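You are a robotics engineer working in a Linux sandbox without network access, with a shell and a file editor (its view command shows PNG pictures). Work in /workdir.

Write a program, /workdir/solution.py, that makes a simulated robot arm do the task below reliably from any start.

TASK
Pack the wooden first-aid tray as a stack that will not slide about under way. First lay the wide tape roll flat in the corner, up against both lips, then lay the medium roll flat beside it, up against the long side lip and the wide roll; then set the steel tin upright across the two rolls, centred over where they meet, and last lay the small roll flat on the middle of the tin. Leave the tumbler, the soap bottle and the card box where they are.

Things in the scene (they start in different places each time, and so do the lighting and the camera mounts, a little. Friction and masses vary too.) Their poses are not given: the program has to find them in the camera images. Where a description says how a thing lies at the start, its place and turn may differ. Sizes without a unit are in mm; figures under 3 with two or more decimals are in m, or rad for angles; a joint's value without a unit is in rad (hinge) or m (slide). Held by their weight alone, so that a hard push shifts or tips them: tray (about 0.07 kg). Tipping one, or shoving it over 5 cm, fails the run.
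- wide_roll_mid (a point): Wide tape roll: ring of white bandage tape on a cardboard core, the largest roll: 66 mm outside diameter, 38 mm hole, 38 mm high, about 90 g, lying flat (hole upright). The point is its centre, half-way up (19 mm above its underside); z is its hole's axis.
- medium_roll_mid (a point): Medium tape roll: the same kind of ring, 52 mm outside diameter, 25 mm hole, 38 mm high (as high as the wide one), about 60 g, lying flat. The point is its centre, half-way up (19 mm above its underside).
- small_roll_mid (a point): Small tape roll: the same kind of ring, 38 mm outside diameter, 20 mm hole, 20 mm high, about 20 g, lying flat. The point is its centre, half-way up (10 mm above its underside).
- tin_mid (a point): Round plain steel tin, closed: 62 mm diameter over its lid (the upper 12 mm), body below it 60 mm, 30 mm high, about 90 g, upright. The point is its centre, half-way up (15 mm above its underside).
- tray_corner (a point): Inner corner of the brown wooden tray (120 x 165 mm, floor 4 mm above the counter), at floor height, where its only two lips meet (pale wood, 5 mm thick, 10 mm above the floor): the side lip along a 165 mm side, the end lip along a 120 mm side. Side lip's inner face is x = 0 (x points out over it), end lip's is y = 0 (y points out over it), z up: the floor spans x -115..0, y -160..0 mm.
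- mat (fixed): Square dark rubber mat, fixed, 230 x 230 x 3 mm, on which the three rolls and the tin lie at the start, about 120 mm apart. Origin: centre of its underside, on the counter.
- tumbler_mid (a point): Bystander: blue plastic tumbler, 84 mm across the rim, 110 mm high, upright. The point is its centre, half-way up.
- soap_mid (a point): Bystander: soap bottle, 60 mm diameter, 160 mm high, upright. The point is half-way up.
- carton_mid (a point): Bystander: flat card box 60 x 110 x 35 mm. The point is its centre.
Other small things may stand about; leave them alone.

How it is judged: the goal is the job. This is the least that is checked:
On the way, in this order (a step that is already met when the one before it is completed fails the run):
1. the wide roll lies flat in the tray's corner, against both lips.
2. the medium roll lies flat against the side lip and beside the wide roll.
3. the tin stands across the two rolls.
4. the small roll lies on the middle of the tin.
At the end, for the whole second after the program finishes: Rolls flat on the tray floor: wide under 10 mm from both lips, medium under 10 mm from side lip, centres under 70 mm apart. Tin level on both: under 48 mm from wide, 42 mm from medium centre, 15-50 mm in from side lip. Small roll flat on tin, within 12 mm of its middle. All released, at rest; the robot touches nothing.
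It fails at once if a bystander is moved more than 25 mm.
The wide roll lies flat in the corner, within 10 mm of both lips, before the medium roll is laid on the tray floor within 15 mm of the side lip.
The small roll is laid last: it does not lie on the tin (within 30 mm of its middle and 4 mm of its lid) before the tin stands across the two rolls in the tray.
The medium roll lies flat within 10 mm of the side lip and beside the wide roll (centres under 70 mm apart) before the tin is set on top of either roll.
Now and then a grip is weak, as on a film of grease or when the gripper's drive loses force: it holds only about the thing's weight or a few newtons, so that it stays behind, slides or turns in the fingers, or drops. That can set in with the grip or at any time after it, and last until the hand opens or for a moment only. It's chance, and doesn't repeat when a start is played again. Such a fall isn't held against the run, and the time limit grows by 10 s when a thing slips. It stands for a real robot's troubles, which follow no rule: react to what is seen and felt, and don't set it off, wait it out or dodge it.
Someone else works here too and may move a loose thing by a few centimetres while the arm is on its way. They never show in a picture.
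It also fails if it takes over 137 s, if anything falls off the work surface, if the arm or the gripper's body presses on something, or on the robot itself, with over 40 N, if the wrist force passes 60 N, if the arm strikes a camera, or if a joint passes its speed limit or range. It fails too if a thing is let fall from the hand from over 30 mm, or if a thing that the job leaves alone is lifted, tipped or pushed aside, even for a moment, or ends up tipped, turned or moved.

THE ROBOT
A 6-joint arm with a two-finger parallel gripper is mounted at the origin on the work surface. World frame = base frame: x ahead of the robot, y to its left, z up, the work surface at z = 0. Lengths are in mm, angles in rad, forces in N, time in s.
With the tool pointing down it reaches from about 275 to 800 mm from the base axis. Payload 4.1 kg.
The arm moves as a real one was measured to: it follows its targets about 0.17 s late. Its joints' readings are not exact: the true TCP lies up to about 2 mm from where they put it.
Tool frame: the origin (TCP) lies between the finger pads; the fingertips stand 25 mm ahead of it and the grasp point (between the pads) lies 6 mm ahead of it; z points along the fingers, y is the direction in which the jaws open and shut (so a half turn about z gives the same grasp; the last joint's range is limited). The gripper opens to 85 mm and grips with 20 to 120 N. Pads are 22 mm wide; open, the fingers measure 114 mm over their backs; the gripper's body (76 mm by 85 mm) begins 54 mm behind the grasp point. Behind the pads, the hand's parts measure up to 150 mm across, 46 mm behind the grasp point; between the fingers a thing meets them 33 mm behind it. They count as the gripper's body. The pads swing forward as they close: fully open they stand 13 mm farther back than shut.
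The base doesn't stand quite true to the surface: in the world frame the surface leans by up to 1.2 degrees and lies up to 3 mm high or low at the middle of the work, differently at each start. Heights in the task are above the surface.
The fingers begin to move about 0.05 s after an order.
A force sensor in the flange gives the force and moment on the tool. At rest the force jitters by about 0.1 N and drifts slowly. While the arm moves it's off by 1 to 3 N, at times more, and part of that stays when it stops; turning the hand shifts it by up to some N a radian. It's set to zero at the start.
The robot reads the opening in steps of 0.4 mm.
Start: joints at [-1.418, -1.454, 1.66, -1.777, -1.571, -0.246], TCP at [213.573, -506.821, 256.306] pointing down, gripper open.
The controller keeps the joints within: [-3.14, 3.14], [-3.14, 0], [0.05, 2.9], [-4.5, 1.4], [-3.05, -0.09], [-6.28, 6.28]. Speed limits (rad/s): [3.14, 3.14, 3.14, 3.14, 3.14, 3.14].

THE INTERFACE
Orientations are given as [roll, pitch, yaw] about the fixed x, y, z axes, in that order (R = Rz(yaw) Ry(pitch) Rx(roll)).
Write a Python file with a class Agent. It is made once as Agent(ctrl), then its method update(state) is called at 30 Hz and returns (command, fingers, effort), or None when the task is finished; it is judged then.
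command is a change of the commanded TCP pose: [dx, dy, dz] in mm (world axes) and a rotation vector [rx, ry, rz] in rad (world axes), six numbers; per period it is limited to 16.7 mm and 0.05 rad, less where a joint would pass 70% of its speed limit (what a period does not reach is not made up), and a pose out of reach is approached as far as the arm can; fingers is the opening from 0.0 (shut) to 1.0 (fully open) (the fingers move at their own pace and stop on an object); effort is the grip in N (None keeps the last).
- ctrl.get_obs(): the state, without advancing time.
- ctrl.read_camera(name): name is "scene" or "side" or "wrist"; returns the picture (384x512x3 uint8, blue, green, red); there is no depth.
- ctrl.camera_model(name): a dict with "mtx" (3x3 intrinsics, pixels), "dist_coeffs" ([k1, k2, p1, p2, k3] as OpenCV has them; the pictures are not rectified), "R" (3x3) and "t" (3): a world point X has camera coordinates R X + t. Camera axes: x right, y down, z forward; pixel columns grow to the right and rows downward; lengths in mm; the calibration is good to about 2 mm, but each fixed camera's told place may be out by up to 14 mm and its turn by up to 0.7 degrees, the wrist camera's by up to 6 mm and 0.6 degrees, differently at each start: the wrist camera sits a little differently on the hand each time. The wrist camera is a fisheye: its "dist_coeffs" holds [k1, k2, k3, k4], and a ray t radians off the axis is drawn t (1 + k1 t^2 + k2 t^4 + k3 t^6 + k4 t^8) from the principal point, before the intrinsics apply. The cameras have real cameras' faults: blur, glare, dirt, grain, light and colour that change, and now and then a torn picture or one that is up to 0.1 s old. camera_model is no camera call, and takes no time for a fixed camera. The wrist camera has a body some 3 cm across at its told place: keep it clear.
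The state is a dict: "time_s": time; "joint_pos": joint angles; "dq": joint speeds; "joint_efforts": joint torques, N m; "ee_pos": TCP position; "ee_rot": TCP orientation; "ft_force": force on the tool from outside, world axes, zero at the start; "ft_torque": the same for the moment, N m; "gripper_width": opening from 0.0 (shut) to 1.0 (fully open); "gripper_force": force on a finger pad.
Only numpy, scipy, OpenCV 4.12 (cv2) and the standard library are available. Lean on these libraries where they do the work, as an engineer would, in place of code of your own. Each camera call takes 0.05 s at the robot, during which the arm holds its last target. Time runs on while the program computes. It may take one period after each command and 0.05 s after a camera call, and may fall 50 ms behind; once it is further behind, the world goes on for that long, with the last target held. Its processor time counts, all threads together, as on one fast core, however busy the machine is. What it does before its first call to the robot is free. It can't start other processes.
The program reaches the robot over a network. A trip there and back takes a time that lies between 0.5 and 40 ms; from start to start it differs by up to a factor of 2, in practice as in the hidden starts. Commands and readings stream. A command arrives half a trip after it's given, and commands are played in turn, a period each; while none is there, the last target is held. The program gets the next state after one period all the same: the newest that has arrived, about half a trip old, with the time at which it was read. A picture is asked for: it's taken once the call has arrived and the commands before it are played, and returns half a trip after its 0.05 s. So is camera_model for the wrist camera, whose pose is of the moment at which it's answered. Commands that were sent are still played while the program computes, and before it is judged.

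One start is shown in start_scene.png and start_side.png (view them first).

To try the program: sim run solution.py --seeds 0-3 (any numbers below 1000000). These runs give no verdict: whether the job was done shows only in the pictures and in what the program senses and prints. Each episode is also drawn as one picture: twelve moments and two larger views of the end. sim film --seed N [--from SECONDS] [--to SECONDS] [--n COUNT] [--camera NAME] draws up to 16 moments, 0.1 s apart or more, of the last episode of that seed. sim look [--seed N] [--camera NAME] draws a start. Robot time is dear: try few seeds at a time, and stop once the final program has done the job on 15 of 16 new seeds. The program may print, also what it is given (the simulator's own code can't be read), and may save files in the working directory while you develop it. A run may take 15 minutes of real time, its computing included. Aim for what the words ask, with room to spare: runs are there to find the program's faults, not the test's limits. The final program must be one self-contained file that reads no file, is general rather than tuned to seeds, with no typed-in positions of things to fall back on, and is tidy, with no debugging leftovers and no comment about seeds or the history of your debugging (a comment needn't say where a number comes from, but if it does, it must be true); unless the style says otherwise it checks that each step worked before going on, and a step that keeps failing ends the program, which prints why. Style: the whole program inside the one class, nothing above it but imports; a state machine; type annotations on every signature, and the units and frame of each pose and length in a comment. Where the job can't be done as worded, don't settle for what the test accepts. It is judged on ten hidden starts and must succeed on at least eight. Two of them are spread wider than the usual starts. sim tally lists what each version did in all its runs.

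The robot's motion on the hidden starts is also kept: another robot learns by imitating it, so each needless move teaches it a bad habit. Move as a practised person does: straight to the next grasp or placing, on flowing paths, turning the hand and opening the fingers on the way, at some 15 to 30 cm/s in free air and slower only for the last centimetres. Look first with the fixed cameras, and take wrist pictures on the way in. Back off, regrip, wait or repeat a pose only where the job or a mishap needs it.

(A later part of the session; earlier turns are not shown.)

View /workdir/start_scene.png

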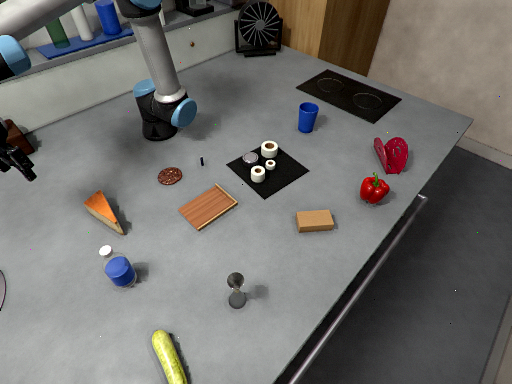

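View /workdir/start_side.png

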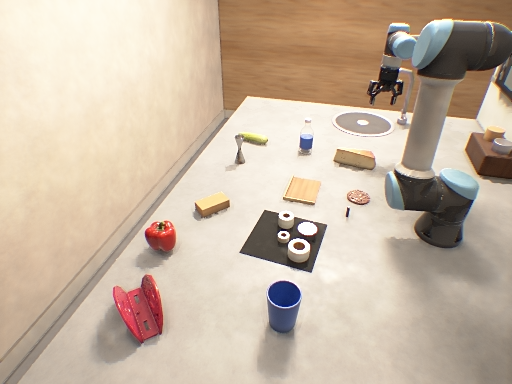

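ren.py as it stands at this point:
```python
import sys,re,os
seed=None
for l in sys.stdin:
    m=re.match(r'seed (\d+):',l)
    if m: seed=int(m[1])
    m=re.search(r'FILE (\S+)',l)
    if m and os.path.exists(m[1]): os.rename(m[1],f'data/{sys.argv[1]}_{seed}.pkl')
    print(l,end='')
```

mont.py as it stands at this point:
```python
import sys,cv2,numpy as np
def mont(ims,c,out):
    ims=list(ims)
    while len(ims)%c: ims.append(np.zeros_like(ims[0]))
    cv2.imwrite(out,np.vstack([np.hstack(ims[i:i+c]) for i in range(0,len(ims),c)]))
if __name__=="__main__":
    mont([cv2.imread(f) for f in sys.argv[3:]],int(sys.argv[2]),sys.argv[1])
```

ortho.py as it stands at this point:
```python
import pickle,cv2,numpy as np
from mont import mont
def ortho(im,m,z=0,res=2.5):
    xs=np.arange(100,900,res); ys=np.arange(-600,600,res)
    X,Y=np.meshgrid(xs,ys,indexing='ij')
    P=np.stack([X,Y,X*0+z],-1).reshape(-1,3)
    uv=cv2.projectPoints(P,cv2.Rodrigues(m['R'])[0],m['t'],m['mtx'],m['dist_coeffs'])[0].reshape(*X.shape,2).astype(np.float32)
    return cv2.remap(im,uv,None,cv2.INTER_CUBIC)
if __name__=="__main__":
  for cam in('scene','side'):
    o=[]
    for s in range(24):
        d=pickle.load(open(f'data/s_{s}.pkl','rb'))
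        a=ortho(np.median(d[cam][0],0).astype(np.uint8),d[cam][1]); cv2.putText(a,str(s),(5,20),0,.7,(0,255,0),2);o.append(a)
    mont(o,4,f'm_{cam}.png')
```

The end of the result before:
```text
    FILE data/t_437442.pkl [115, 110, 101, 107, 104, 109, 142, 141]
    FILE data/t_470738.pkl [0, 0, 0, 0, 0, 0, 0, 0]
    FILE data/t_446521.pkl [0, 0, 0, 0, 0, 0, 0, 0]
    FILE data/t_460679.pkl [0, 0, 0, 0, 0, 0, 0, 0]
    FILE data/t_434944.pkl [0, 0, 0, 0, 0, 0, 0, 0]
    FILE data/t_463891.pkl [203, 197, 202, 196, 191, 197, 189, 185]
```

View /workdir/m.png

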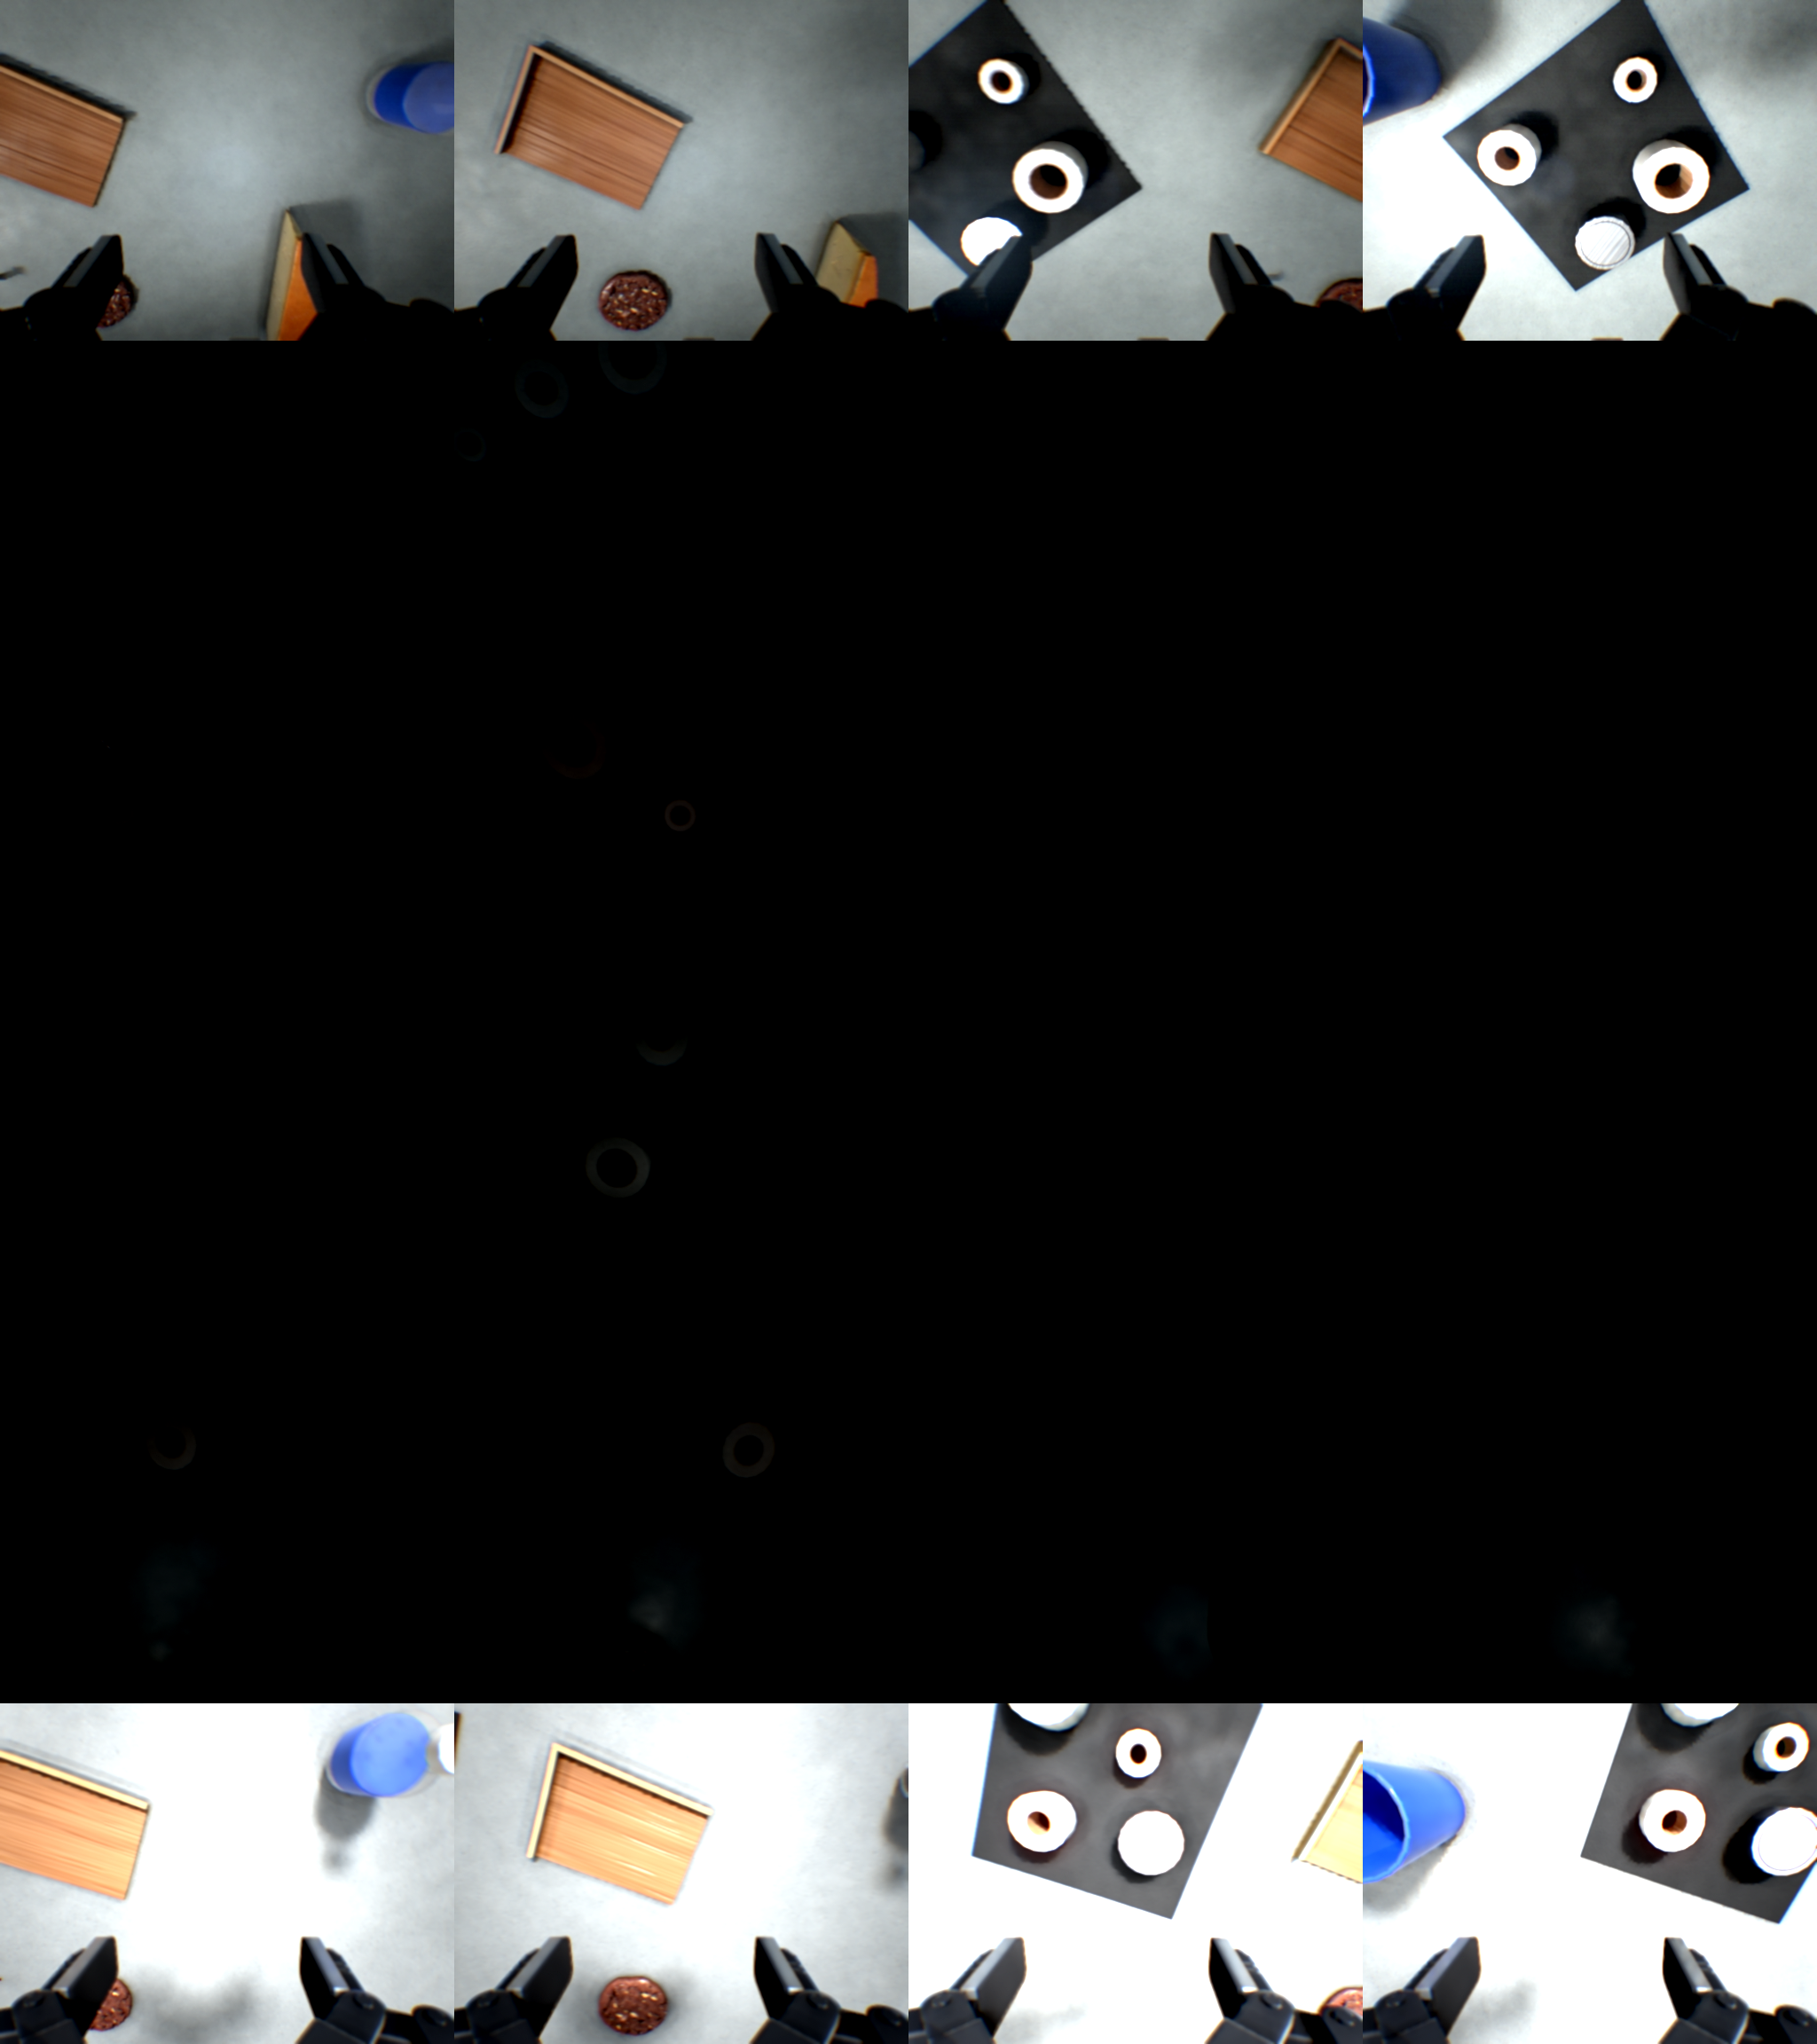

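```bash
cd /workdir; cat > probe2.py <<'E'
import numpy as np, pickle
class Agent:
    def __init__(s,ctrl):
        s.c=ctrl; s.log=[]; s.sts=[]
        st=ctrl.get_obs(); s.p=np.r_[st['ee_pos'],st['ee_rot'][2]]; s.g=s.run(); s.f=1.
    def go(s,q,T):
        a=s.p.copy(); n=int(T*30)
        for i in range(1,n+12):
            u=min(1,i/n); yield a+(np.array(q)-a)*(3*u*u-2*u**3)
        s.snap()
    def snap(s):
        d={'st':s.c.get_obs()}
        for n in ('scene','side','wrist'): d[n]=(s.c.read_camera(n),s.c.camera_model(n))
        s.log.append(d)
    def run(s):
        s.snap()
        yield from s.go([400,-300,230,-1.17],1.2)
        yield from s.go([450,-120,170,-1.57],1.0)
        for y in (-1.57,-1.05,-.52,0,.52,1.05,1.57):
            yield from s.go([500,50,150,y],.8)
        s.f=.78
        yield from s.go([470,120,150,.8],.8)
        s.f=.6
        yield from s.go([470,120,150,0],.8)
        s.f=1
        yield from s.go([440,260,160,0],.8)
        yield from s.go([440,260,100,0],.6)
    def update(s,st):
        s.sts.append((st,s.p))
        q=next(s.g,None)
        if q is None:
            f='data/t_%d.pkl'%int(abs(s.c.camera_model('scene')['t'][0])*1000)
            pickle.dump((s.log,s.sts),open(f,'wb')); print('FILE',f); return None
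        d=q-s.p; s.p=q
        return [d[0],d[1],d[2],0,0,d[3]],s.f,None
E
sim run probe2.py --seeds 2 | python3 ren.py g
cat > v.py <<'E'
import pickle,cv2,numpy as np
from mont import mont
log,sts=pickle.load(open('data/g_2.pkl','rb'))
o=[]
for cam in('scene','side'):
  for d in log:
    im,m=d[cam]; uv=cv2.projectPoints(d['st']['ee_pos'][None]+[0,0,70],cv2.Rodrigues(m['R'])[0],m['t'],m['mtx'],m['dist_coeffs'])[0].ravel()
    o.append(cv2.resize(cv2.getRectSubPix(im,(97,161),tuple(uv.round())),None,fx=3,fy=3,interpolation=cv2.INTER_CUBIC))
mont(o,7,'m.png')
log,sts=pickle.load(open('data/w_0.pkl','rb'))
for st,p in sts[70:110]: print(round(st['time_s'],3),p[1].round(1),st['ee_pos'][1].round(1),st['dq'][0].round(2),st['ft_force'].round(2))
for l in log: print([round(x['time_s'],3) for x in l[2:]])
E
python3 v.py
```

View /workdir/m.png

```text
seed 2: ran (20.01 s)
  peaks (forces smoothed over 0.04 s; joint_speed as a share of its limit): {'wrist_N': 1.33, 'joint_speed': 0.51}
  printed:
    FILE data/t_473870.pkl
seed 2 drawn, picture: /workdir/pics/film_32_2.png
1 run
2.6 -223.1 -255.7 0.23 [-7.76 -4.31 -0.21]
2.633 -216.4 -250.1 0.25 [-7.44 -3.79 -0.05]
2.667 -209.6 -244.2 0.26 [-7.5  -3.47 -0.32]
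2.7 -202.6 -238.2 0.27 [-7.55 -2.85 -0.95]
2.733 -195.5 -232.0 0.28 [-6.79 -2.92 -1.39]
2.767 -188.2 -225.6 0.29 [-6.39 -2.09 -1.14]
2.8 -180.9 -219.1 0.3 [-6.55 -3.64 -1.15]
2.833 -173.3 -212.3 0.32 [-7.11 -2.81 -0.  ]
2.867 -165.7 -205.5 0.33 [-7.44 -4.28  0.27]
2.9 -158.0 -198.4 0.34 [-6.8  -4.24  0.34]
3.025 -150.1 -173.0 0.25 [-7.44 -2.78  1.03]
3.058 -142.2 -168.6 0.2 [-6.92 -2.58  0.57]
3.092 -134.1 -164.6 0.21 [-7.24 -2.68  0.28]
3.125 -126.0 -160.3 0.25 [-7.32 -4.14 -0.43]
3.158 -117.8 -155.1 0.29 [-7.89 -4.39 -0.74]
3.192 -109.5 -149.2 0.33 [-7.54 -4.88  0.34]
3.225 -101.2 -142.7 0.36 [-7.46 -5.16  0.45]
3.258 -92.8 -135.7 0.39 [-6.72 -3.54  0.2 ]
3.292 -84.3 -128.3 0.42 [-7.21 -3.91 -0.41]
3.325 -75.7 -120.6 0.44 [-6.3  -4.88 -0.45]
3.358 -67.2 -112.7 0.45 [-7.61 -4.8  -0.57]
3.392 -58.6 -104.6 0.47 [-8.17 -3.96  0.39]
3.425 -49.9 -96.4 0.48 [-8.06 -3.67  0.57]
3.458 -41.3 -88.0 0.49 [-7.39 -3.11  0.37]
3.492 -32.6 -79.6 0.5 [-7.27 -2.59 -0.75]
3.525 -23.9 -71.2 0.51 [-6.6  -3.41 -1.01]
3.558 -15.1 -62.6 0.51 [-6.72 -5.01 -0.67]
3.592 -6.4 -54.1 0.52 [-7.81 -2.88 -0.17]
3.625 2.3 -45.4 0.53 [-8.08 -3.93 -1.56]
3.658 11.0 -36.8 0.54 [-8.17 -3.88 -0.87]
3.783 19.7 -6.7 0.37 [-7.29 -2.14  0.62]
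3.817 28.4 -1.4 0.29 [-6.32 -2.58 -0.13]
3.85 37.0 3.1 0.3 [-6.94 -4.17  0.25]
3.883 45.6 8.1 0.35 [-6.75 -4.48 -0.24]
3.917 54.2 13.9 0.4 [-7.12 -4.02 -1.09]
3.95 62.7 20.3 0.44 [-7.46 -3.55 -0.52]
3.983 71.2 27.4 0.47 [-8.23 -3.68  0.75]
4.017 79.6 34.9 0.5 [-7.96 -2.57  0.49]
4.05 87.9 42.7 0.52 [-7.17 -3.72  0.09]
4.083 96.2 50.7 0.53 [-7.02 -4.77  0.14]
[0.625, 0.692, 0.717]
[1.383, 1.45, 1.475]
[2.142, 2.208, 2.233]
[2.9, 2.967, 2.992]
[3.658, 3.725, 3.75]
[4.417, 4.483, 4.508]
[5.175, 5.242, 5.267]
[5.933, 6.0, 6.025]
```

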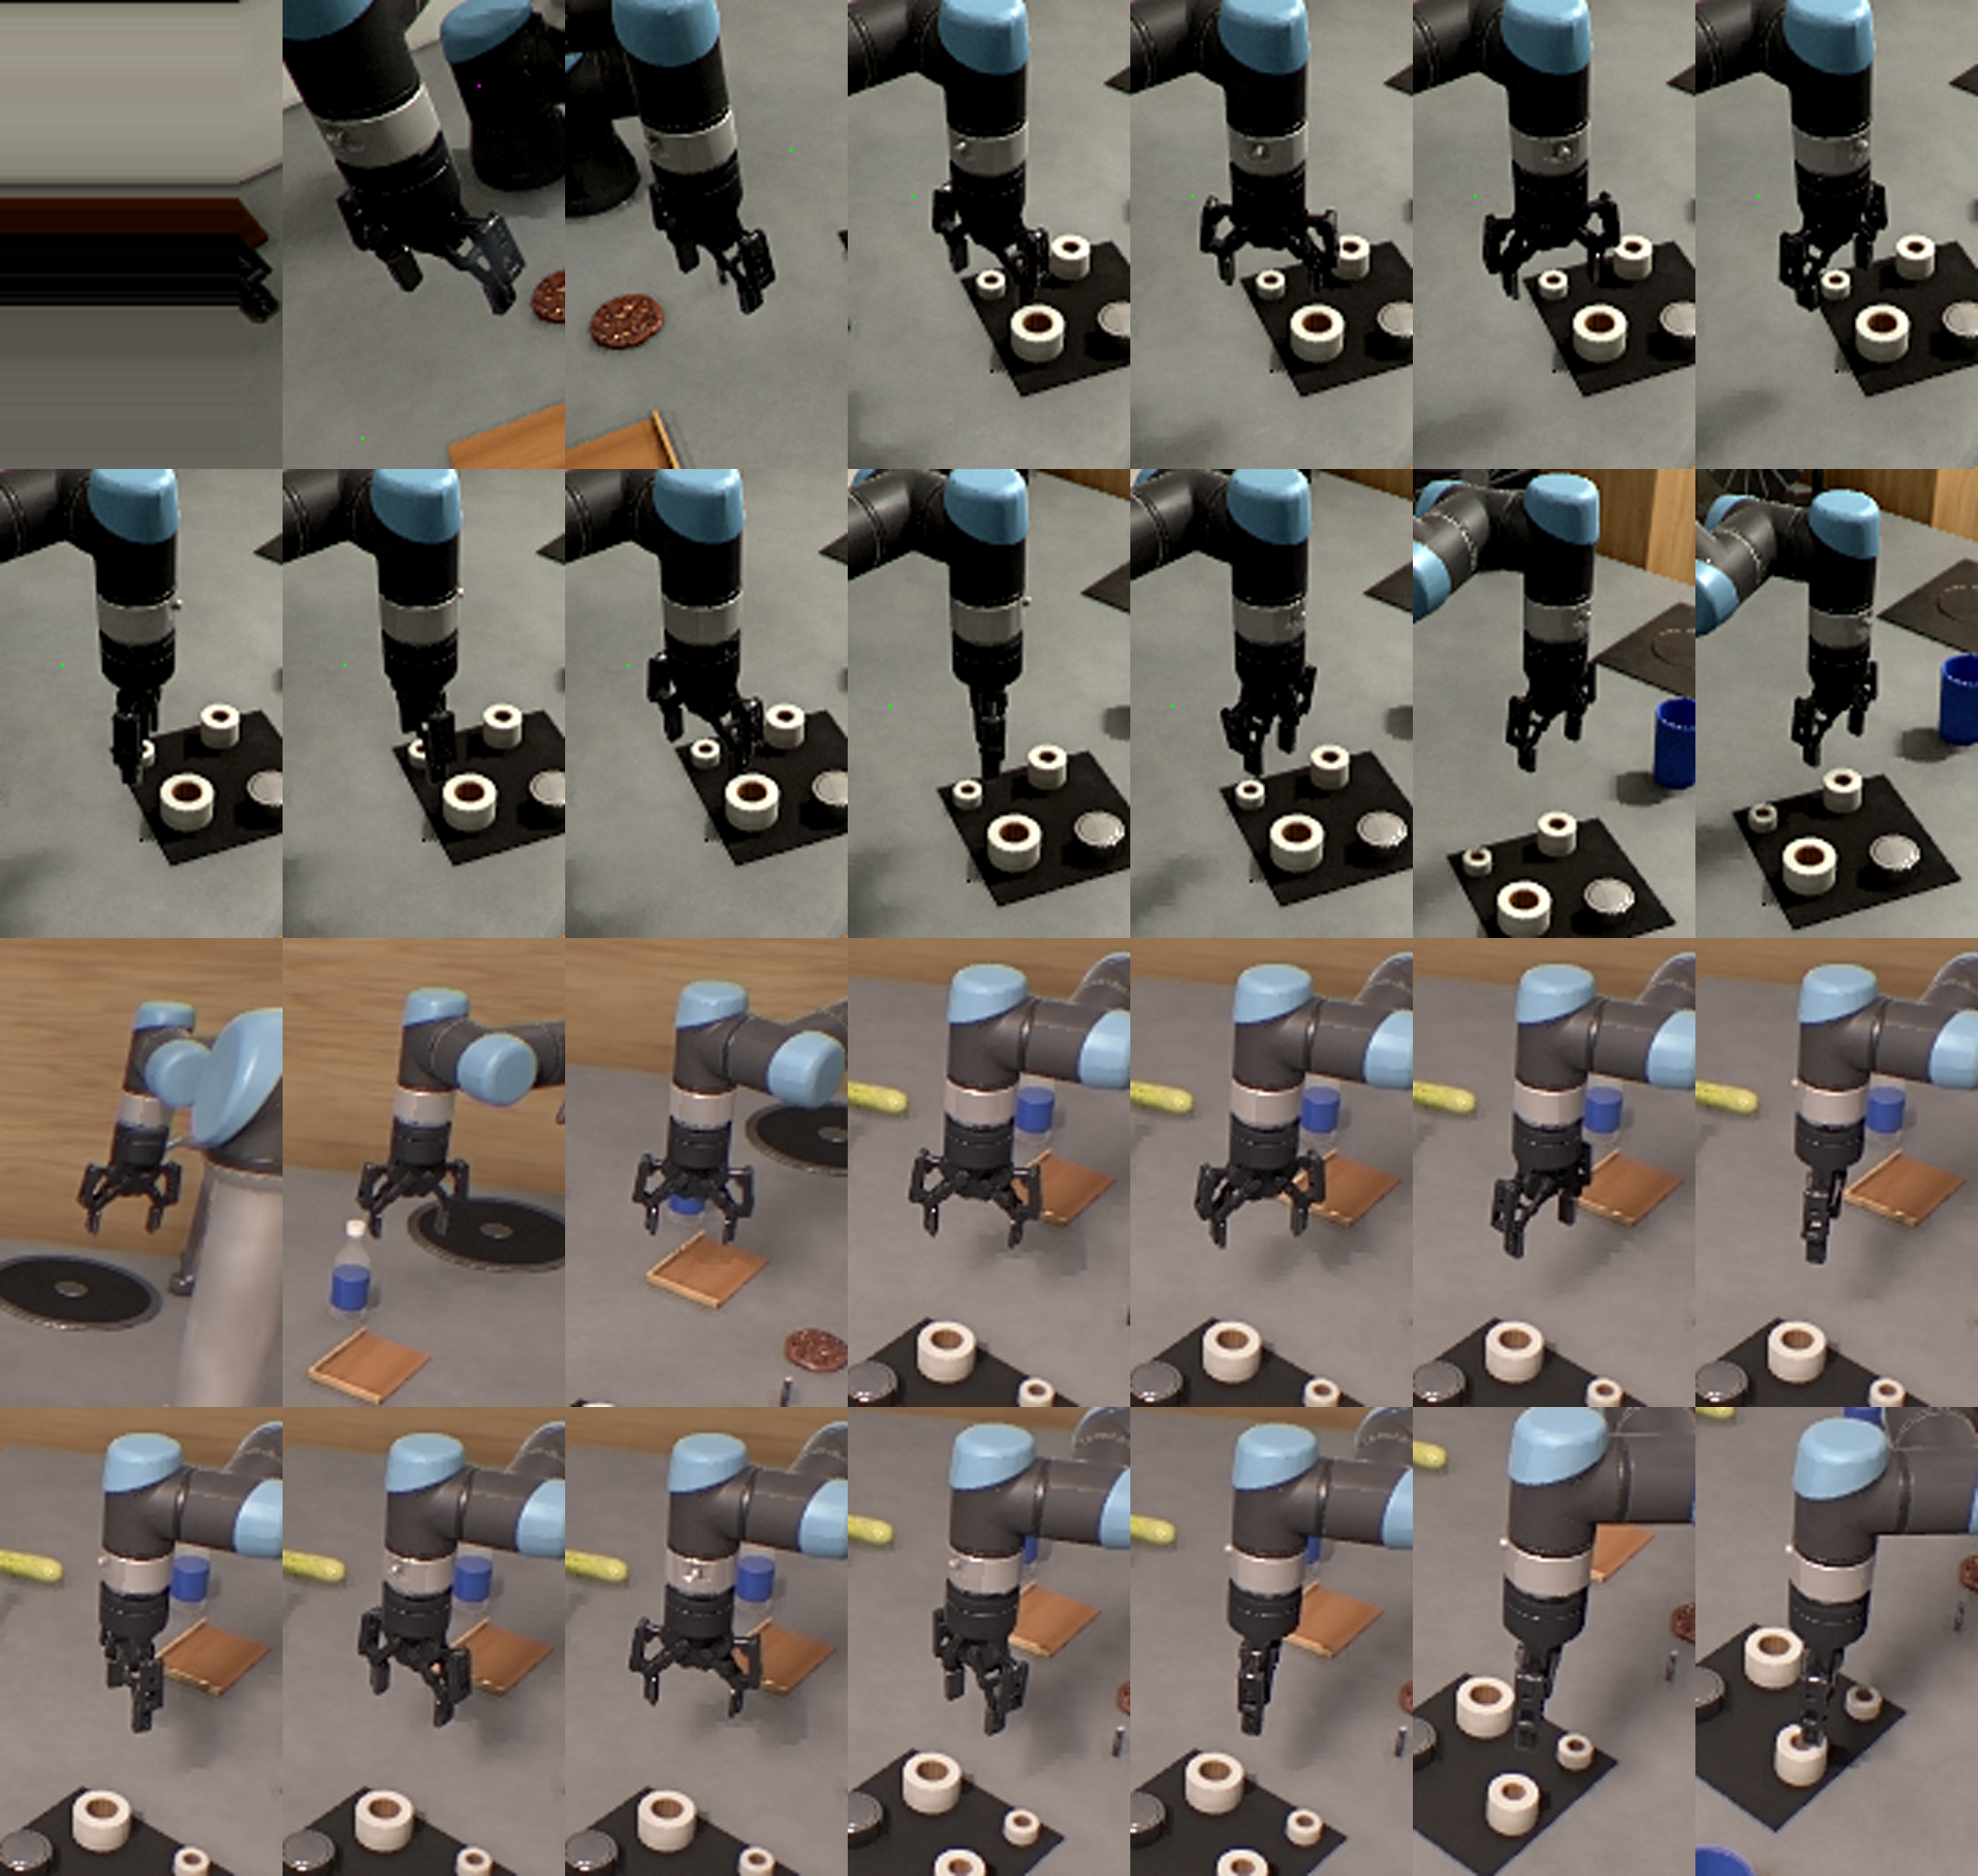

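```bash
cd /workdir; cat > v.py <<'E'
import pickle,cv2,numpy as np
from mont import mont
from ortho import ortho
T=[];M=[]
for s in (0,3,4,6,8,11,14,17,18,20,21,23):
  d=pickle.load(open(f'data/s_{s}.pkl','rb'))
  o=ortho(d['scene'][0][0],d['scene'][1]).astype(np.float32)
  a=cv2.blur(np.clip((o[...,2]-o[...,0])/(o.sum(2)+20),0,.15),(60,45),borderType=cv2.BORDER_CONSTANT); j,i=cv2.minMaxLoc(a[:250])[3]; t=[100+i*2.5,-600+j*2.5,0]
  a=cv2.blur(np.clip(o.mean(2),0,70),(85,85)); j,i=cv2.minMaxLoc(a[:250,50:])[2]; mm=[100+i*2.5,-600+(j+50)*2.5,15]
  for cam in('scene','side'):
    ims,m=d[cam]
    for P,L,sz,k in((t,T,(79,61),6),(mm,M,(97,73),5)):
      uv=cv2.projectPoints(np.array([P]),cv2.Rodrigues(m['R'])[0],m['t'],m['mtx'],m['dist_coeffs'])[0].ravel()
      L.append(cv2.resize(cv2.getRectSubPix(ims[0],sz,tuple(uv.round())),None,fx=k,fy=k,interpolation=cv2.INTER_CUBIC))
mont(T,4,'m.png');mont(M,4,'m2.png')
E
python3 v.py
```

View /workdir/m.png

View /workdir/m2.png

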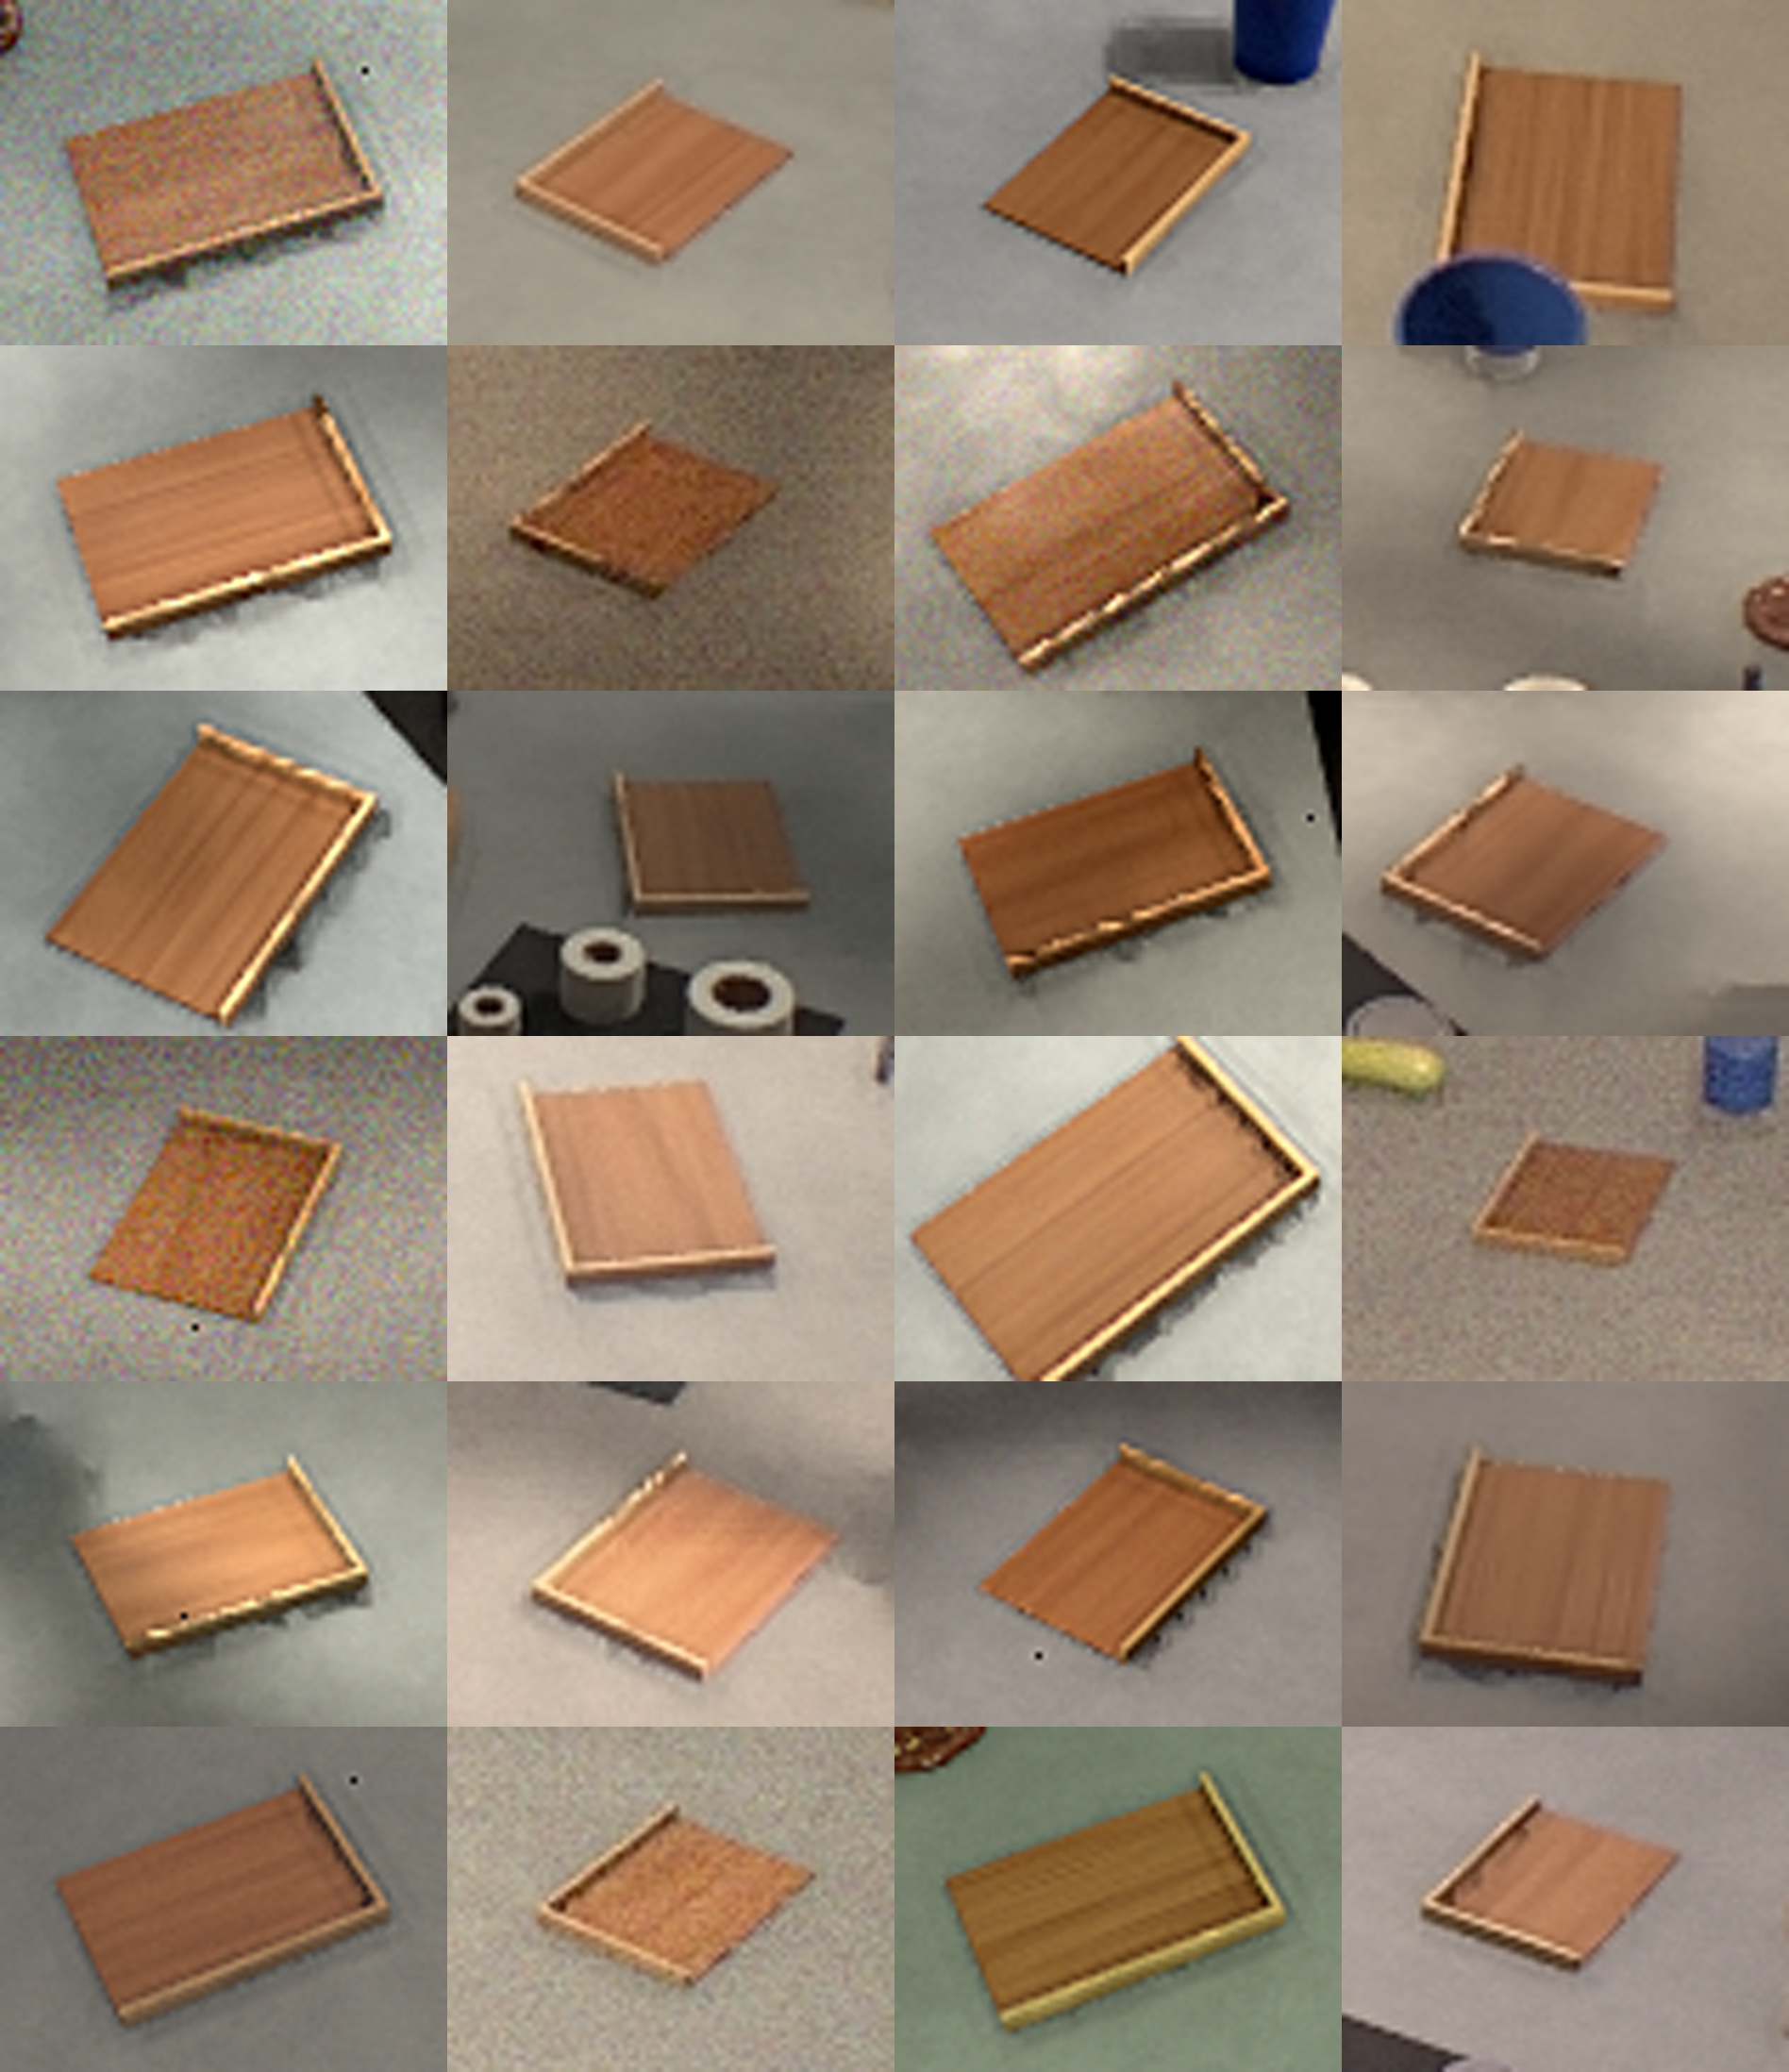

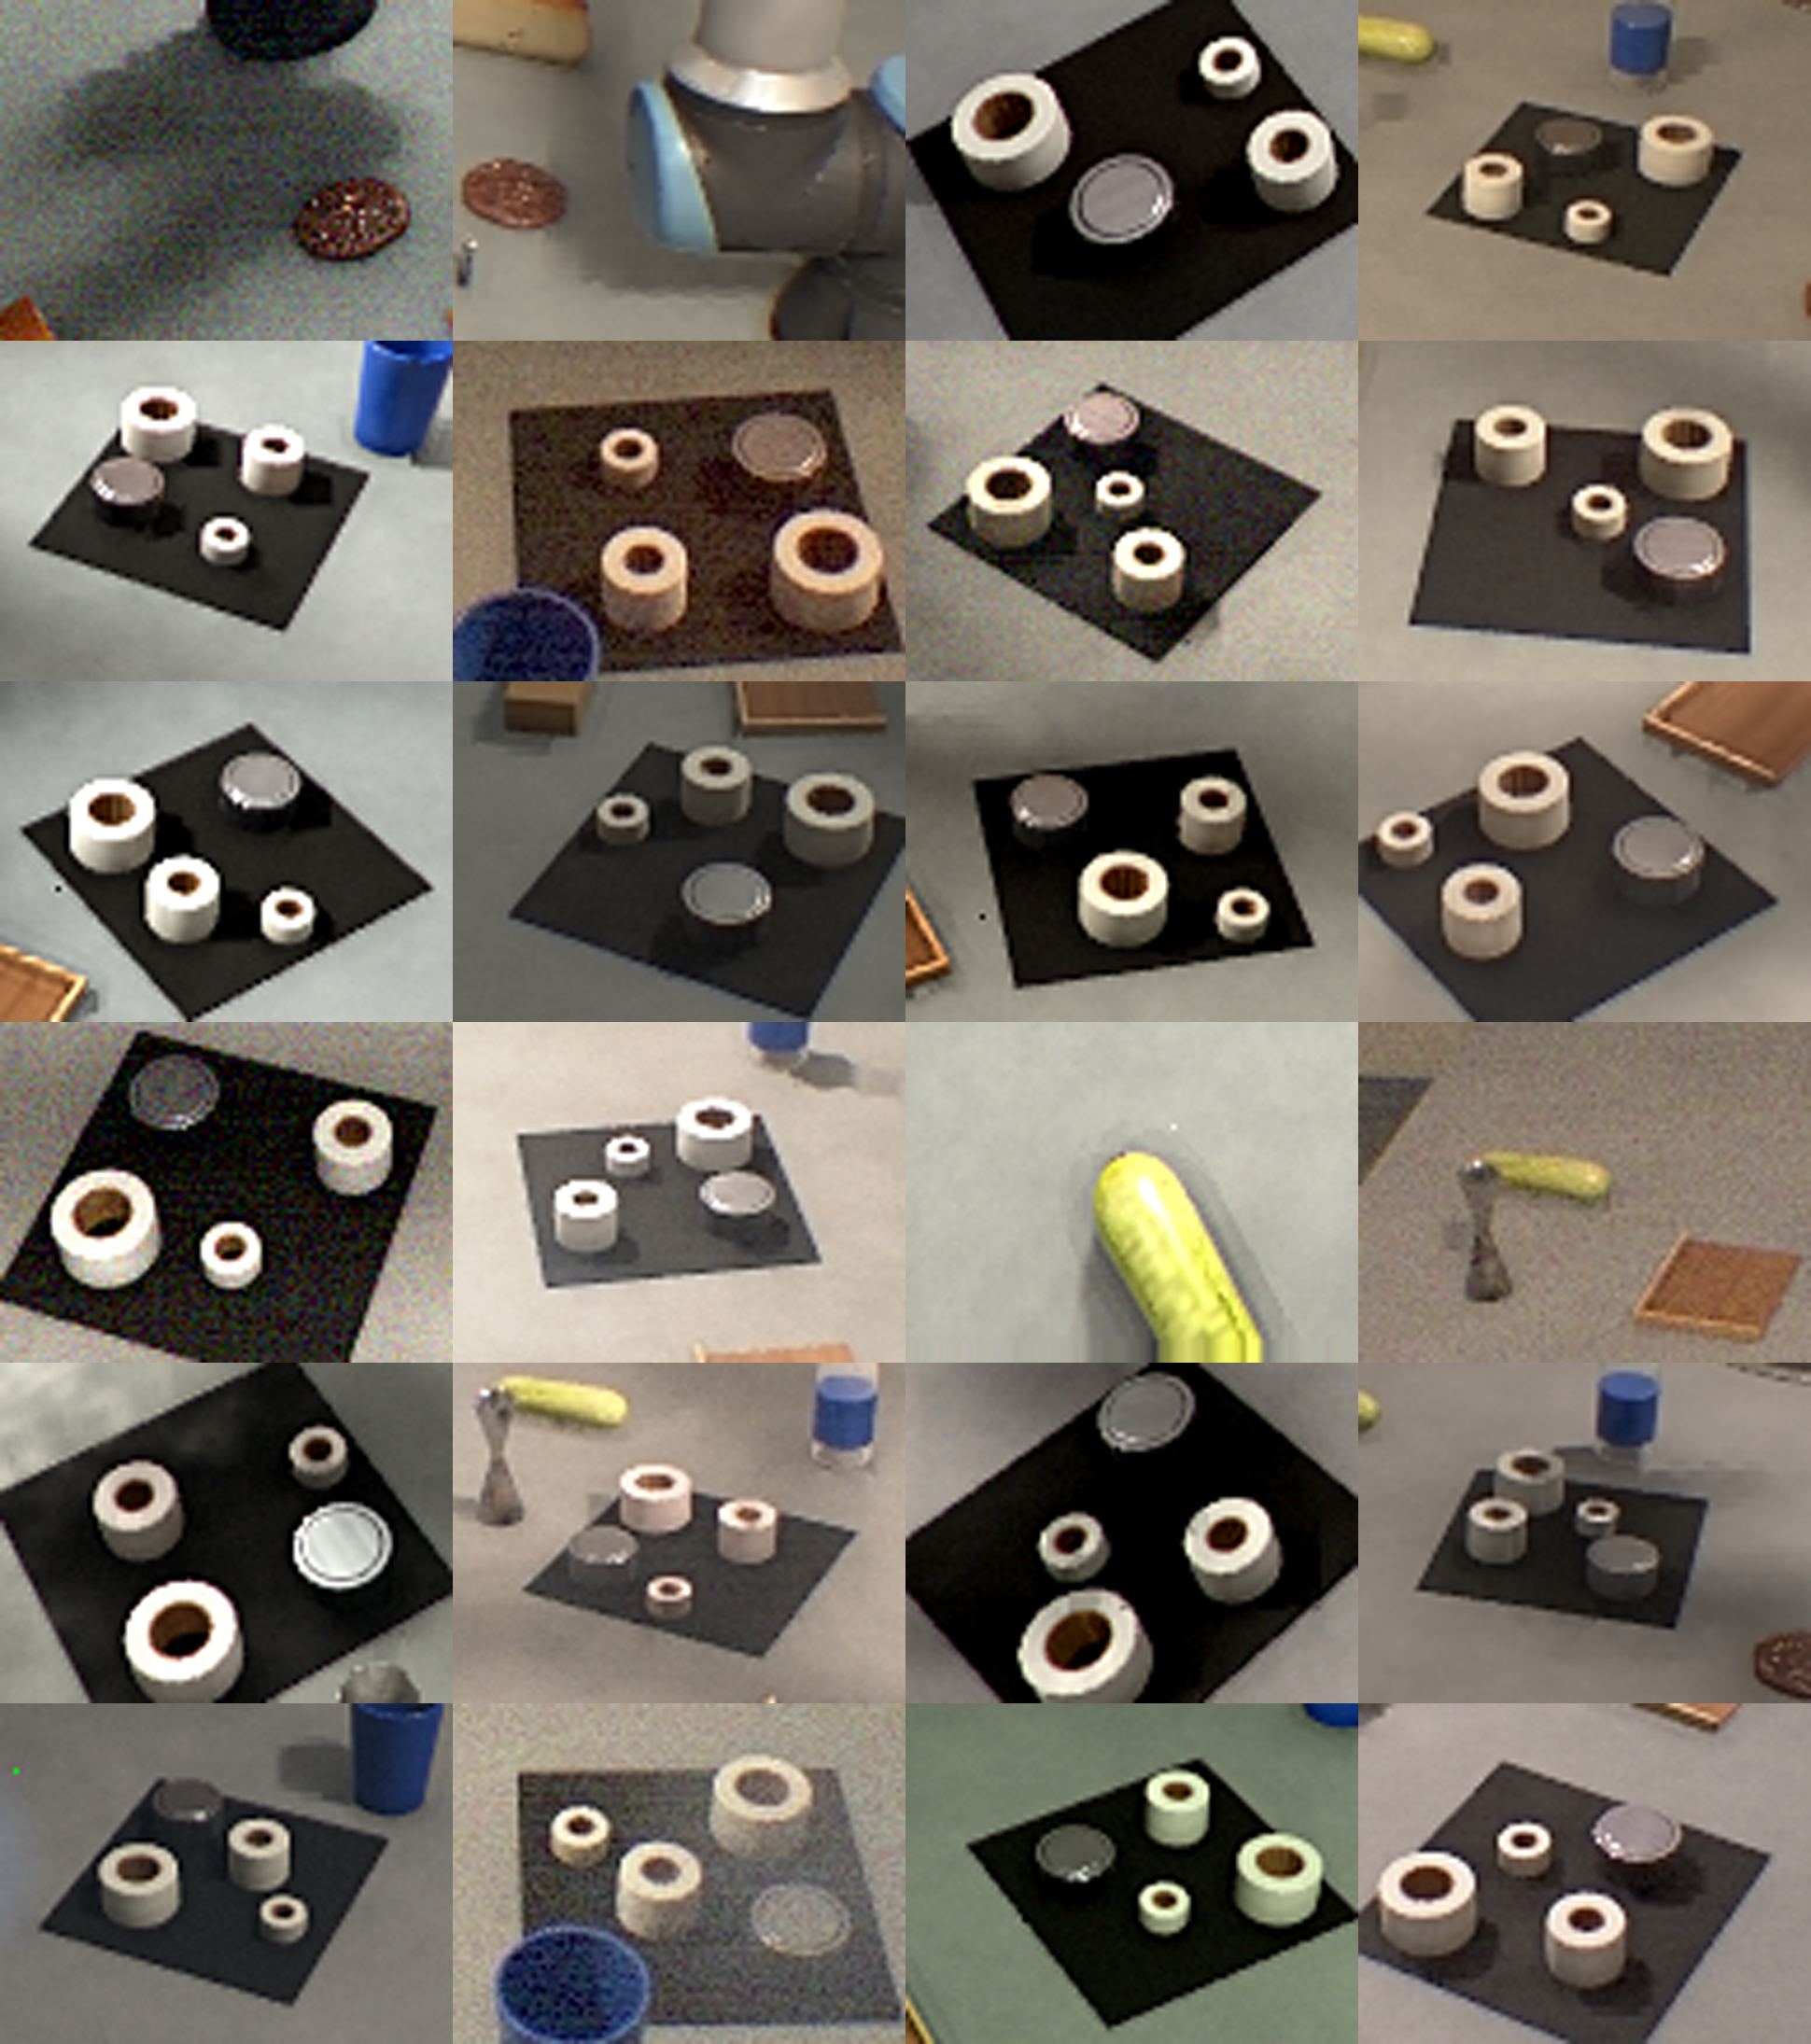

